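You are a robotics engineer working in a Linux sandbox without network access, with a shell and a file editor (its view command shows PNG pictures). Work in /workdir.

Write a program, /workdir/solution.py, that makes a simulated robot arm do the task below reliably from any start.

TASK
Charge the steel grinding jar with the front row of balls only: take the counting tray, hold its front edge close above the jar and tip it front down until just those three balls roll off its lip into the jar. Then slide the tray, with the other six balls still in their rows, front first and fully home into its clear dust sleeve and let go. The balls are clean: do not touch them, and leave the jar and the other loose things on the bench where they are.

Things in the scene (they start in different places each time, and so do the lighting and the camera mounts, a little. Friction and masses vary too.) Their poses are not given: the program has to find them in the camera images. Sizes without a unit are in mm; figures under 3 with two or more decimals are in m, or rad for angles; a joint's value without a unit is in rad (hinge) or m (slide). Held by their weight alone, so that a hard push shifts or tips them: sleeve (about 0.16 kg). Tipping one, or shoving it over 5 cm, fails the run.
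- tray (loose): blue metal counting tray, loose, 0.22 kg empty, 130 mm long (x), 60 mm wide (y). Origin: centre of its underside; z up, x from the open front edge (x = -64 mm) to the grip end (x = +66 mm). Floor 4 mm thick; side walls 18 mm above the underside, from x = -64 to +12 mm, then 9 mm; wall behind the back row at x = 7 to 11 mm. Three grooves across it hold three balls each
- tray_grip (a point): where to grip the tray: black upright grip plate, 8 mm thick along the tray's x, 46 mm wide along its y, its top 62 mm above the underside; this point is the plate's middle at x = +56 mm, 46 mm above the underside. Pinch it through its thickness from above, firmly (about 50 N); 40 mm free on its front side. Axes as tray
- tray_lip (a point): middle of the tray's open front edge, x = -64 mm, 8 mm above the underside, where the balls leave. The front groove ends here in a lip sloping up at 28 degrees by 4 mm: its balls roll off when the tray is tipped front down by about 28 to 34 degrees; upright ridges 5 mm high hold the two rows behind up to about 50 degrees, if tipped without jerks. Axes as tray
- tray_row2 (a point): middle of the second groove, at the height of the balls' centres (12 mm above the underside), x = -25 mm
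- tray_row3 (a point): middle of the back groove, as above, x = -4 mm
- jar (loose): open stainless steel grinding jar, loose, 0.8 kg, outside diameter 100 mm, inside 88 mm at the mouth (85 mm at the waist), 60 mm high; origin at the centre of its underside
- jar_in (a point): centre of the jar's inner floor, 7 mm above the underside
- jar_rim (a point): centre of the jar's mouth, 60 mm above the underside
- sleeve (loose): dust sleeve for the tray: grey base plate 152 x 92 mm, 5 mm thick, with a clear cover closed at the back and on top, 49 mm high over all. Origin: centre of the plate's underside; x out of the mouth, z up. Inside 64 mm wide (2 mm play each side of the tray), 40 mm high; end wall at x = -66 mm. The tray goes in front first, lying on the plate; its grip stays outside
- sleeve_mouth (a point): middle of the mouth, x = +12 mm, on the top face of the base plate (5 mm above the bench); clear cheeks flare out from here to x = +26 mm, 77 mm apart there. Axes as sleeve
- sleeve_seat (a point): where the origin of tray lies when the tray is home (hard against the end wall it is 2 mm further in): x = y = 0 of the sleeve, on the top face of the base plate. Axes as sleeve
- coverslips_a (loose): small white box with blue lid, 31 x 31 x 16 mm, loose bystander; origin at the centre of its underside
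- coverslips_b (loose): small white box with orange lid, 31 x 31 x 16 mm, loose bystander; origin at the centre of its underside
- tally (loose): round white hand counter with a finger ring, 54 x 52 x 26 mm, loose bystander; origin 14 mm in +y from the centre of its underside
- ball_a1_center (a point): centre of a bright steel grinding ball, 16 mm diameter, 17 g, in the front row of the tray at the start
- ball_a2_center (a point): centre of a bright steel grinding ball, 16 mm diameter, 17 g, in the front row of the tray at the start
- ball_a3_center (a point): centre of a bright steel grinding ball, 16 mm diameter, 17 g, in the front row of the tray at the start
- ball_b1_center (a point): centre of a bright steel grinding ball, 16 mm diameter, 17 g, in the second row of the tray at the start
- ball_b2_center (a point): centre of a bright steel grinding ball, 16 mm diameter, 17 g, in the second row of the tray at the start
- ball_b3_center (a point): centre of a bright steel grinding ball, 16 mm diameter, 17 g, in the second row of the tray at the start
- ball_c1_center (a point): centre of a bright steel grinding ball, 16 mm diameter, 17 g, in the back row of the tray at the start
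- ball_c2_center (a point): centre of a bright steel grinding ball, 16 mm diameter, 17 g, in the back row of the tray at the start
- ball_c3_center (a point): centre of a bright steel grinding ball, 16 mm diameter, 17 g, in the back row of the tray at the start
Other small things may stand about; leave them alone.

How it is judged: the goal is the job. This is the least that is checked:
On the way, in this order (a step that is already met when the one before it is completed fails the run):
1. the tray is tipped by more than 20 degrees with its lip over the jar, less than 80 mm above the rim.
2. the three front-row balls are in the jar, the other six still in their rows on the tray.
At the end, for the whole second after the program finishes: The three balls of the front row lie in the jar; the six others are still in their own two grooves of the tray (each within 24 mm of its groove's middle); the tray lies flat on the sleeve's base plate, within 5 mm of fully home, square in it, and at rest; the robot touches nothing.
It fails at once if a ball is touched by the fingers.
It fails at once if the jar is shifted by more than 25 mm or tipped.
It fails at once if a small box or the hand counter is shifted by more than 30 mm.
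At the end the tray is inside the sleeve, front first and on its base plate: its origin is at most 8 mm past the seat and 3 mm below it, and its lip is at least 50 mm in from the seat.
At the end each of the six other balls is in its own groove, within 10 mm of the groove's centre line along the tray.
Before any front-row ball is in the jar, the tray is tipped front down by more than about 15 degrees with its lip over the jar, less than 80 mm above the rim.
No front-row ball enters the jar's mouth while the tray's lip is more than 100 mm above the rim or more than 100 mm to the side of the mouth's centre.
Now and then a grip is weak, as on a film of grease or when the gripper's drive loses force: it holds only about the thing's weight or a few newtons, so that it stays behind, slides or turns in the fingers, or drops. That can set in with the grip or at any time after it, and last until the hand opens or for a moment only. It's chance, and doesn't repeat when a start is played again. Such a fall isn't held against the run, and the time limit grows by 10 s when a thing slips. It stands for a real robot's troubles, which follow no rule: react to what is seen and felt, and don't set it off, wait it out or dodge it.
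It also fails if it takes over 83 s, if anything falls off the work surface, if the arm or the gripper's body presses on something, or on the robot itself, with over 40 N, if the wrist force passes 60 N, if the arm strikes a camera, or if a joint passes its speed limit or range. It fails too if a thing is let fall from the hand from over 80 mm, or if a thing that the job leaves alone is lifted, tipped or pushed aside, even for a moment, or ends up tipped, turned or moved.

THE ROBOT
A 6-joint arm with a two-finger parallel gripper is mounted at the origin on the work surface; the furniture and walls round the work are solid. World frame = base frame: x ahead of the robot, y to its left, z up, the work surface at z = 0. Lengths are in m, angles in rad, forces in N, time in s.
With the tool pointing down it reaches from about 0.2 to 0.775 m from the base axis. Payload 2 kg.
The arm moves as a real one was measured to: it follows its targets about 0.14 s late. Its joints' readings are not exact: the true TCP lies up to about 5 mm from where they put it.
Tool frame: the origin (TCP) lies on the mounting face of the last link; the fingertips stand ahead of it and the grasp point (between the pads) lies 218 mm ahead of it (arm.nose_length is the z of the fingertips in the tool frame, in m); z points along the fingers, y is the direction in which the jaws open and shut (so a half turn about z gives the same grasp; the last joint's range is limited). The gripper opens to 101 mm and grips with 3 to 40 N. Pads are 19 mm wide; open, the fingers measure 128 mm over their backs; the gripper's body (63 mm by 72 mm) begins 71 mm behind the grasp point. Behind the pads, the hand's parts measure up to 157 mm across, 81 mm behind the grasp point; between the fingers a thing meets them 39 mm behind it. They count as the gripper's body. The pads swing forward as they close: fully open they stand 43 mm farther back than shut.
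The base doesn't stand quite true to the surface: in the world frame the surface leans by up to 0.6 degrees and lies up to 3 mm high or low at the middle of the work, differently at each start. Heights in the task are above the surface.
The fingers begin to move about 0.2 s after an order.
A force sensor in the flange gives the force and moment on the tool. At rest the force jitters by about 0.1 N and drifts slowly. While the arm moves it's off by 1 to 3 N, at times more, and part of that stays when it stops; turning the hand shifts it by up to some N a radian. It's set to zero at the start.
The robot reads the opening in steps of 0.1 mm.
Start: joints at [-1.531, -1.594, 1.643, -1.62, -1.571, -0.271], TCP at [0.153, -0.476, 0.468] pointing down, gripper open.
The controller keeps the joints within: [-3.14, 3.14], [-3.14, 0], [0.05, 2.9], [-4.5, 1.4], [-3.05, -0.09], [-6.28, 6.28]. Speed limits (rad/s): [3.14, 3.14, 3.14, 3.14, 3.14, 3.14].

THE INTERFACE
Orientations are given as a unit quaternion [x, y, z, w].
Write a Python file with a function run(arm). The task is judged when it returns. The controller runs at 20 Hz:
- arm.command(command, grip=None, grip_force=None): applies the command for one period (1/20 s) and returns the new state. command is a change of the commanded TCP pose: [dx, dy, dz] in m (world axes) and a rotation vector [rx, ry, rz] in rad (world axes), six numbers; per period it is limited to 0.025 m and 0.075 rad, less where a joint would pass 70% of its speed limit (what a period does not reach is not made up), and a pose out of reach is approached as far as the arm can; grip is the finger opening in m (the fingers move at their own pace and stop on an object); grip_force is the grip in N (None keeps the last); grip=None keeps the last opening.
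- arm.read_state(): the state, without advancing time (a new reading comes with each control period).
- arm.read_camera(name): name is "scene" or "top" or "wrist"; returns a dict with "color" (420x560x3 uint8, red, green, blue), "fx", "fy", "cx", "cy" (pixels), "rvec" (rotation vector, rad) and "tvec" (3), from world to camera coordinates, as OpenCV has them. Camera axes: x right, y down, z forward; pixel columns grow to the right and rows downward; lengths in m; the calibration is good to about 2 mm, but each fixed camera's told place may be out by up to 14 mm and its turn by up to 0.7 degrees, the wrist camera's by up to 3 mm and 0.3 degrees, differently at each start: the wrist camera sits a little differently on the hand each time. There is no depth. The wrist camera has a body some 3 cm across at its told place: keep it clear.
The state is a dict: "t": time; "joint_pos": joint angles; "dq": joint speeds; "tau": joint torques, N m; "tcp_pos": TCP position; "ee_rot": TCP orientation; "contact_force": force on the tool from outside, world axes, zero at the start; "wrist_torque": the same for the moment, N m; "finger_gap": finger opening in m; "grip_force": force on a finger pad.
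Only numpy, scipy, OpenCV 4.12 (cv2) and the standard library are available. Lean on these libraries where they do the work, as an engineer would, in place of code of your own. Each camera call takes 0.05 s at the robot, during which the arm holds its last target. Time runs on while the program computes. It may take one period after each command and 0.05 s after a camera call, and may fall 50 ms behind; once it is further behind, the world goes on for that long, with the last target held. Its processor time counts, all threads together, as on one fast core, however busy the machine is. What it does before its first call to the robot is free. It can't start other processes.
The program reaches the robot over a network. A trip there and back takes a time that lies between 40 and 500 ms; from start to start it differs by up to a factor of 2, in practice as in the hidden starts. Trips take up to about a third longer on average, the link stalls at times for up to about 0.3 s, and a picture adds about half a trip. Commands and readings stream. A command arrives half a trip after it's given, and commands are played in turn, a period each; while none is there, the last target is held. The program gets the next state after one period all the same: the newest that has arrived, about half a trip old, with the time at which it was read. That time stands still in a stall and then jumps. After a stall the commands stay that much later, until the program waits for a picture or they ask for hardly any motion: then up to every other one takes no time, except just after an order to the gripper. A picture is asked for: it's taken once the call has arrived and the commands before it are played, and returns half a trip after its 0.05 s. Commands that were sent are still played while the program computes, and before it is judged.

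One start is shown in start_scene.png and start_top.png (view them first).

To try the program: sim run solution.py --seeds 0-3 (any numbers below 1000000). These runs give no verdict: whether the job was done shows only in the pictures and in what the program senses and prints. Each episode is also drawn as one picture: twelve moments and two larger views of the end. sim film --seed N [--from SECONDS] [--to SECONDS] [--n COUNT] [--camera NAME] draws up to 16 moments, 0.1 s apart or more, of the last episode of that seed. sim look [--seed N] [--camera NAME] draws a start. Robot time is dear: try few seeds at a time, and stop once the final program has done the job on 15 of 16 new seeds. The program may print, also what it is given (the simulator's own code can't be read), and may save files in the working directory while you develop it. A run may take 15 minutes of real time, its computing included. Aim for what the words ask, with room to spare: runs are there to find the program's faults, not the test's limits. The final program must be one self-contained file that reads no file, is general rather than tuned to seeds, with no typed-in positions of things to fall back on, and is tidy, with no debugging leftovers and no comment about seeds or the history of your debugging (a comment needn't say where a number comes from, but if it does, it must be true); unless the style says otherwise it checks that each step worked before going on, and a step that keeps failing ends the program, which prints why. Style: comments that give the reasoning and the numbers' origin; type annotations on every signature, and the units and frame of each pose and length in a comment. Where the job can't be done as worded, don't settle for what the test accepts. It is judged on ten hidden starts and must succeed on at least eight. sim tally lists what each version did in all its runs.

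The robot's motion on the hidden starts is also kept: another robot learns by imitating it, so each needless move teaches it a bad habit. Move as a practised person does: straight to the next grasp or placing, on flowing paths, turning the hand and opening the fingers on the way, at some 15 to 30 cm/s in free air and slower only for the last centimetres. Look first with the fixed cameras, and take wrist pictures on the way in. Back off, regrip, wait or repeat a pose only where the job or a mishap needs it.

View /workdir/start_scene.png

View /workdir/start_top.png

```bash
cd /workdir; ls -la; sim --help; sim run --help; sim look --help; sim film --help; nproc; python3 -c "import scipy,numpy,cv2;print(scipy.__version__,numpy.__version__,cv2.__version__)"; python3 --version
```

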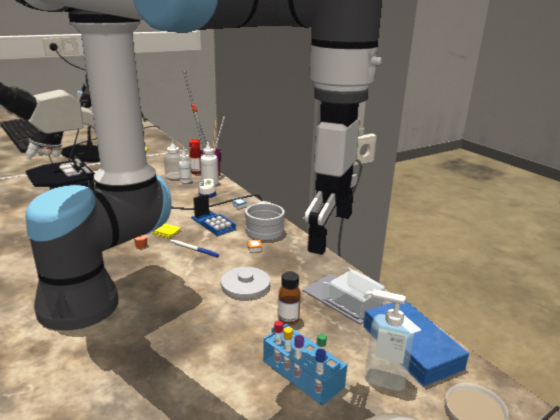

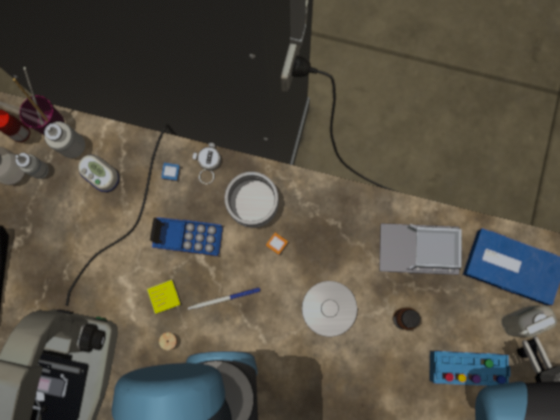

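```text
total 572
drwxr-xr-x  3 agent agent   4096 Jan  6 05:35 .
drwxr-xr-x 23 root  root    4096 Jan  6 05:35 ..
drwxr-xr-x  2 agent agent   4096 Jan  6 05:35 pics
-rw-r--r--  1 agent agent 313193 Jan  1  1970 start_scene.png
-rw-r--r--  1 agent agent 255616 Jan  1  1970 start_top.png
usage: sim [-h] {run,look,film,tally} ...

positional arguments:
  {run,look,film,tally}

options:
  -h, --help            show this help message and exit
usage: sim run [-h] [--seeds SEEDS] [--film] program

positional arguments:
  program

options:
  -h, --help     show this help message and exit
  --seeds SEEDS
  --film
usage: sim look [-h] [--seed SEED] [--camera CAMERA]

options:
  -h, --help       show this help message and exit
  --seed SEED
  --camera CAMERA
usage: sim film [-h] [--seed SEED] [--from START] [--to STOP] [--n N]
                [--camera CAMERA]

options:
  -h, --help       show this help message and exit
  --seed SEED
  --from START
  --to STOP
  --n N
  --camera CAMERA
4
1.16.1 2.3.5 4.12.0
Python 3.13.15
```

```bash
cd /workdir; for s in 0 1 2 3 4 5; do for c in top scene wrist; do sim look --seed $s --camera $c; done; done; ls pics; sim tally
```

```text
picture: /workdir/pics/look_1.png
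picture: /workdir/pics/look_2.png
picture: /workdir/pics/look_3.png
picture: /workdir/pics/look_4.png
picture: /workdir/pics/look_5.png
picture: /workdir/pics/look_6.png
picture: /workdir/pics/look_7.png
picture: /workdir/pics/look_8.png
picture: /workdir/pics/look_9.png
picture: /workdir/pics/look_10.png
picture: /workdir/pics/look_11.png
picture: /workdir/pics/look_12.png
picture: /workdir/pics/look_13.png
picture: /workdir/pics/look_14.png
picture: /workdir/pics/look_15.png
picture: /workdir/pics/look_16.png
picture: /workdir/pics/look_17.png
picture: /workdir/pics/look_18.png
look_1.png
look_10.png
look_11.png
look_12.png
look_13.png
look_14.png
look_15.png
look_16.png
look_17.png
look_18.png
look_2.png
look_3.png
look_4.png
look_5.png
look_6.png
look_7.png
look_8.png
look_9.png
no runs yet
```

```bash
cd /workdir; cat > mont.py <<'E'
import cv2,sys,numpy as np
def mont(ims,cols,out):
    h=max(i.shape[0] for i in ims);w=max(i.shape[1] for i in ims)
    rows=-(-len(ims)//cols)
    M=np.zeros((rows*h,cols*w,3),np.uint8)
    for k,i in enumerate(ims): M[k//cols*h:k//cols*h+i.shape[0],k%cols*w:k%cols*w+i.shape[1]]=i
    cv2.imwrite(out,M)
if __name__=='__main__':
    mont([cv2.imread(f) for f in sys.argv[3:]],int(sys.argv[2]),sys.argv[1])
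E
python3 mont.py m1.png 3 pics/look_{1..9}.png; python3 mont.py m2.png 3 pics/look_{10..18}.png
```

View /workdir/m1.png

View /workdir/m2.png

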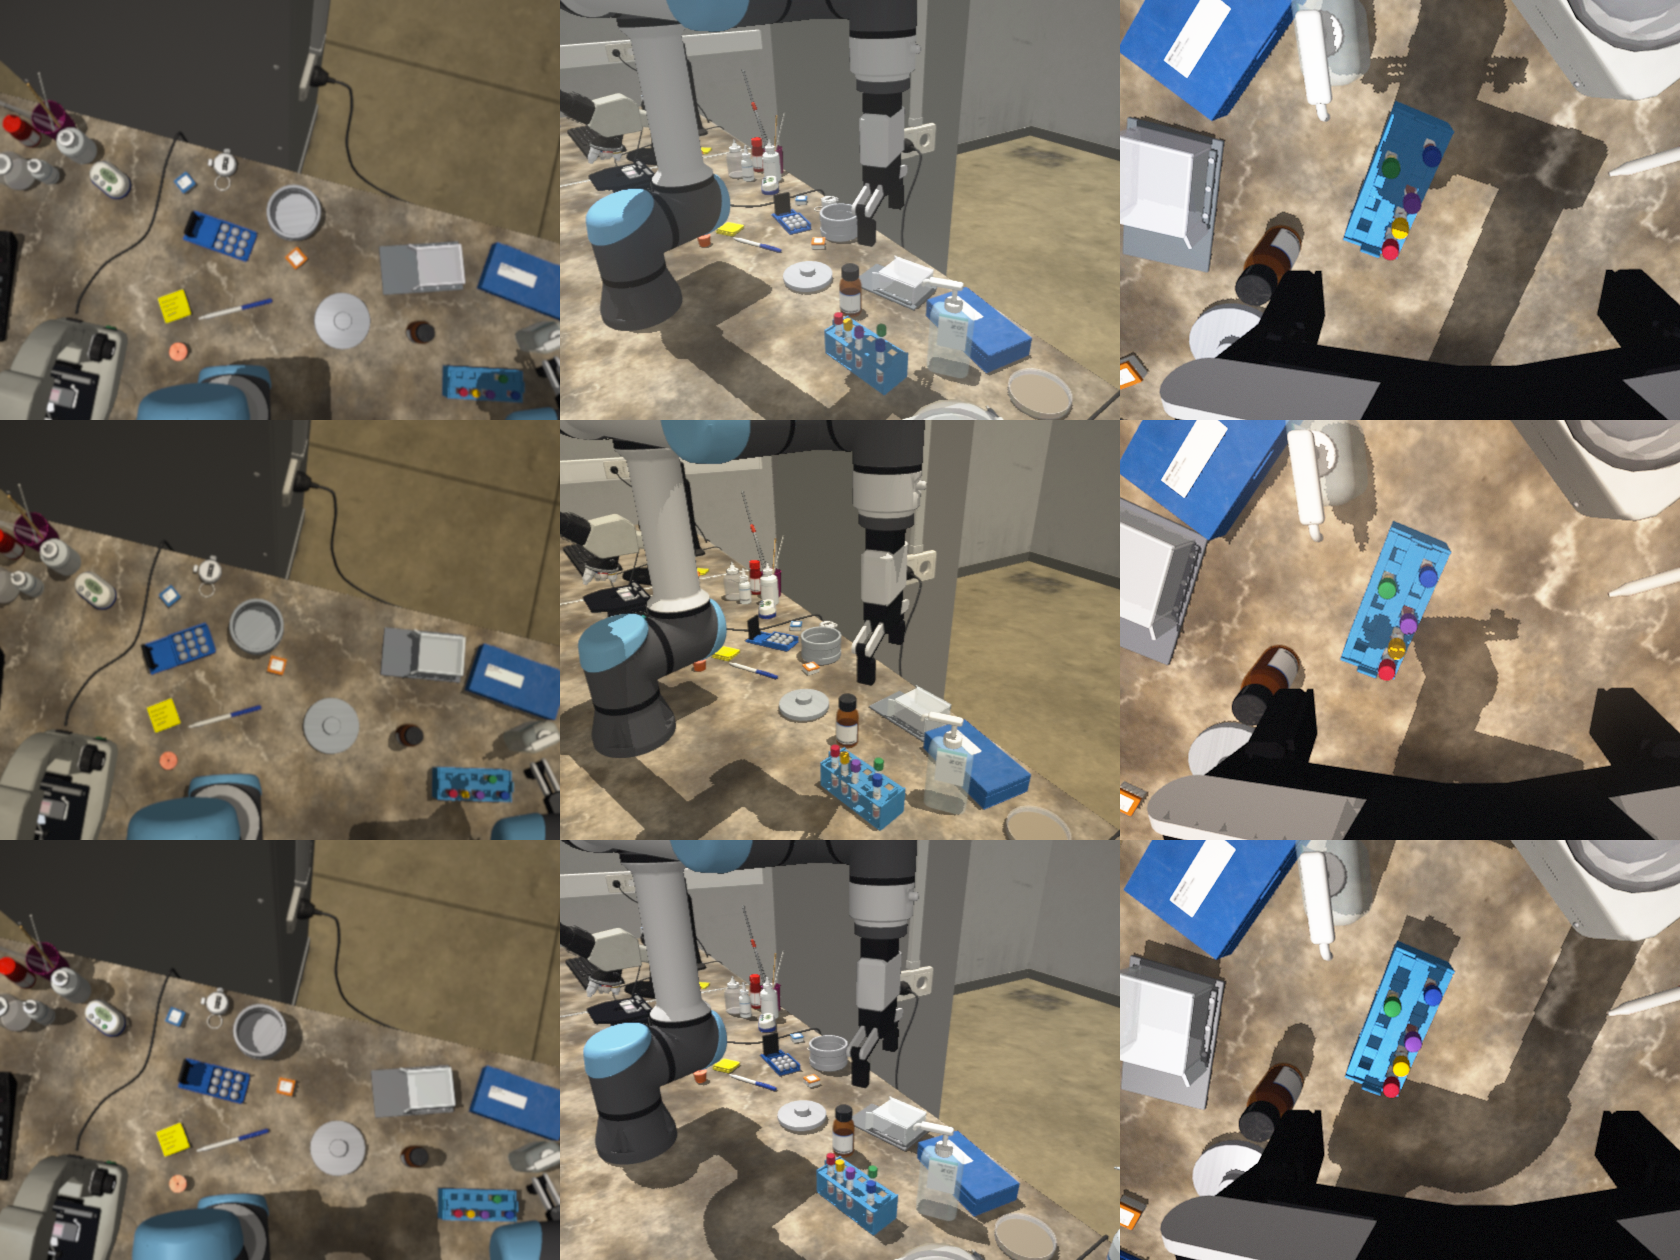

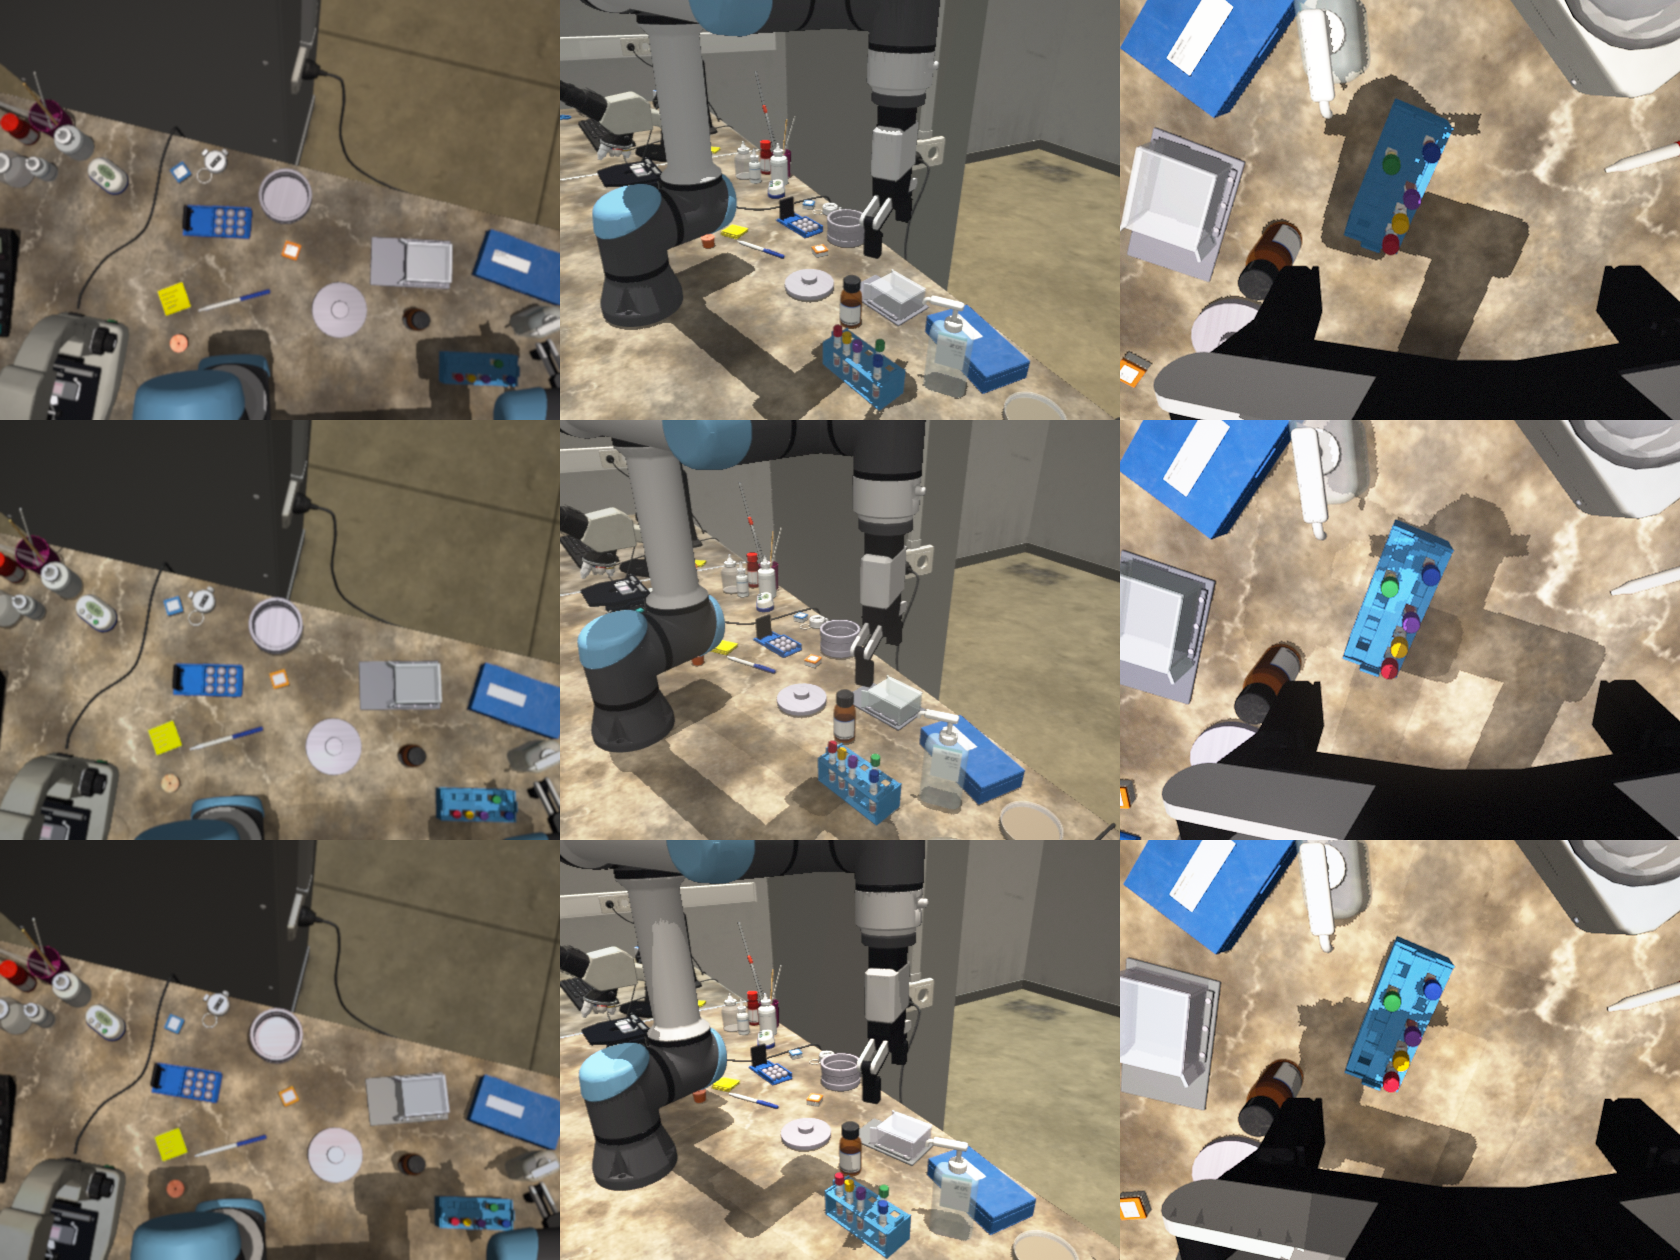

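```bash
cd /workdir; mkdir -p data; cat > probe.py <<'E'
import numpy as np, pickle, time, os
from scipy.spatial.transform import Rotation as R
def run(arm):
    s=arm.read_state(); print(s, arm.nose_length, [a for a in dir(arm) if not a.startswith('_')])
    d={'s':s}
    for n in ('top','scene','wrist'):
        c=arm.read_camera(n); d[n]=c
        Rc=R.from_rotvec(np.ravel(c['rvec'])).as_matrix(); p=-Rc.T@np.ravel(c['tvec'])
        print(n,{k:v for k,v in c.items() if k!='color'},p,arm.read_state()['t'])
    Rt=R.from_quat(s['ee_rot']).as_matrix()
    print(Rt.round(3), Rt.T@(p-s['tcp_pos']), (Rt.T@Rc.T).round(3))
    pickle.dump(d,open('data/p_%d.pkl'%(abs(d['top']['tvec'][0])*1e7),'wb'))
E
sim run probe.py --seeds 0-1; ls data
```

```text
seed 0: ran (2.17 s)
  peaks (forces smoothed over 0.04 s; joint_speed as a share of its limit): {'wrist_N': 0.02, 'joint_speed': 0.0}
  printed:
    {'t': 0.0, 'joint_pos': array([-1.531308, -1.5939  ,  1.6434  , -1.6203  , -1.5708  , -0.271308]), 'dq': array([ 0.00202998, -0.00098093, -0.00275293, -0.00291565, -0.00220265,
           -0.00016534]), 'tau': array([-8.32008230e-02, -2.11872390e+01, -2.25449669e+01, -2.42288209e+00,
            3.59083459e-03,  1.59783420e-03]), 'tcp_pos': array([ 0.15291184, -0.47603647,  0.46849387]), 'ee_rot': array([ 8.08027508e-01, -5.89144758e-01, -3.00384538e-07,  2.57991996e-06]), 'contact_force': array([0., 0., 0.]), 'wrist_torque': array([-5.98847270e-05, -8.42597240e-04,  5.09695833e-04]), 'grip_force': 0.0, 'finger_gap': 0.10083199999999999} 0.2335 ['PlanningError', 'command', 'nose_length', 'read_camera', 'read_state']
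    top {'fx': 715.5327852878175, 'fy': 715.5327852878175, 'cx': 288.390460484689, 'cy': 210.83174524543102, 'rvec': array([ 2.13905343, -2.14626344,  0.15493651]), 'tvec': array([-0.07765428,  0.49091191,  1.31430683])} [ 0.29122564 -0.08413232  1.37205558] 0.2
    scene {'fx': 487.97731740629365, 'fy': 487.97731740629365, 'cx': 278.7984681177632, 'cy': 215.6357330214181, 'rvec': array([ 1.87300603, -0.84608166,  0.47782881]), 'tvec': array([-0.39103834,  0.19241157,  0.97852121])} [-0.30258754 -0.84550969  0.58394444] 0.5
    wrist {'fx': 415.42089848984415, 'fy': 415.42089848984415, 'cx': 281.0483261469687, 'cy': 208.03403692124692, 'rvec': array([-0.46913732,  2.99457213,  0.56998598]), 'tvec': array([0.0203545 , 0.39135156, 0.59306702])} [ 0.19706537 -0.54781039  0.40788217] 0.7917
    [[ 0.306 -0.952 -0.   ]
     [-0.952 -0.306 -0.   ]
     [ 0.     0.    -1.   ]] [ 0.081838   -0.02008875  0.06061182] [[-0.    -0.93  -0.367]
     [ 1.     0.    -0.001]
     [ 0.001 -0.367  0.93 ]]
seed 1: ran (2.07 s)
  peaks (forces smoothed over 0.04 s; joint_speed as a share of its limit): {'wrist_N': 0.02, 'joint_speed': 0.0}
  printed:
    {'t': 0.0, 'joint_pos': array([-1.531296, -1.5939  ,  1.6434  , -1.6203  , -1.5708  , -0.271296]), 'dq': array([-0.00059303,  0.00079247, -0.00314194, -0.00074628,  0.00411865,
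            0.00301587]), 'tau': array([ 1.89856905e-01, -2.14335106e+01, -2.25277608e+01, -2.41242298e+00,
            2.22967013e-02,  3.70173958e-03]), 'tcp_pos': array([ 0.15291755, -0.47603463,  0.46849387]), 'ee_rot': array([ 8.08027508e-01, -5.89144758e-01, -3.00353579e-07,  2.57992356e-06]), 'contact_force': array([0., 0., 0.]), 'wrist_torque': array([0.00976618, 0.00651041, 0.00368   ]), 'grip_force': 0.0, 'finger_gap': 0.10083199999999999} 0.2335 ['PlanningError', 'command', 'nose_length', 'read_camera', 'read_state']
    top {'fx': 715.5327852878175, 'fy': 715.5327852878175, 'cx': 288.390460484689, 'cy': 210.83174524543102, 'rvec': array([ 2.14136526, -2.18223717,  0.12667853]), 'tvec': array([-0.07751789,  0.44937534,  1.31662152])} [ 0.29212249 -0.0834224   1.35983256] 0.1917
    scene {'fx': 487.97731740629365, 'fy': 487.97731740629365, 'cx': 278.7984681177632, 'cy': 215.6357330214181, 'rvec': array([ 1.89378058, -0.82297059,  0.49847085]), 'tvec': array([-0.39940851,  0.19184498,  0.9485783 ])} [-0.27822598 -0.82120757  0.58680566] 0.45
    wrist {'fx': 415.42089848984415, 'fy': 415.42089848984415, 'cx': 281.0483261469687, 'cy': 208.03403692124692, 'rvec': array([-0.46913758,  2.99457208,  0.56998594]), 'tvec': array([0.0203564 , 0.39135257, 0.59306407])} [ 0.19706723 -0.54780963  0.40787906] 0.7083
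    [[ 0.306 -0.952 -0.   ]
     [-0.952 -0.306 -0.   ]
     [ 0.     0.    -1.   ]] [ 0.08183784 -0.02008476  0.06061492] [[-0.    -0.93  -0.367]
     [ 1.     0.    -0.001]
     [ 0.001 -0.367  0.93 ]]
2 run
p_775178.pkl
p_776542.pkl
```

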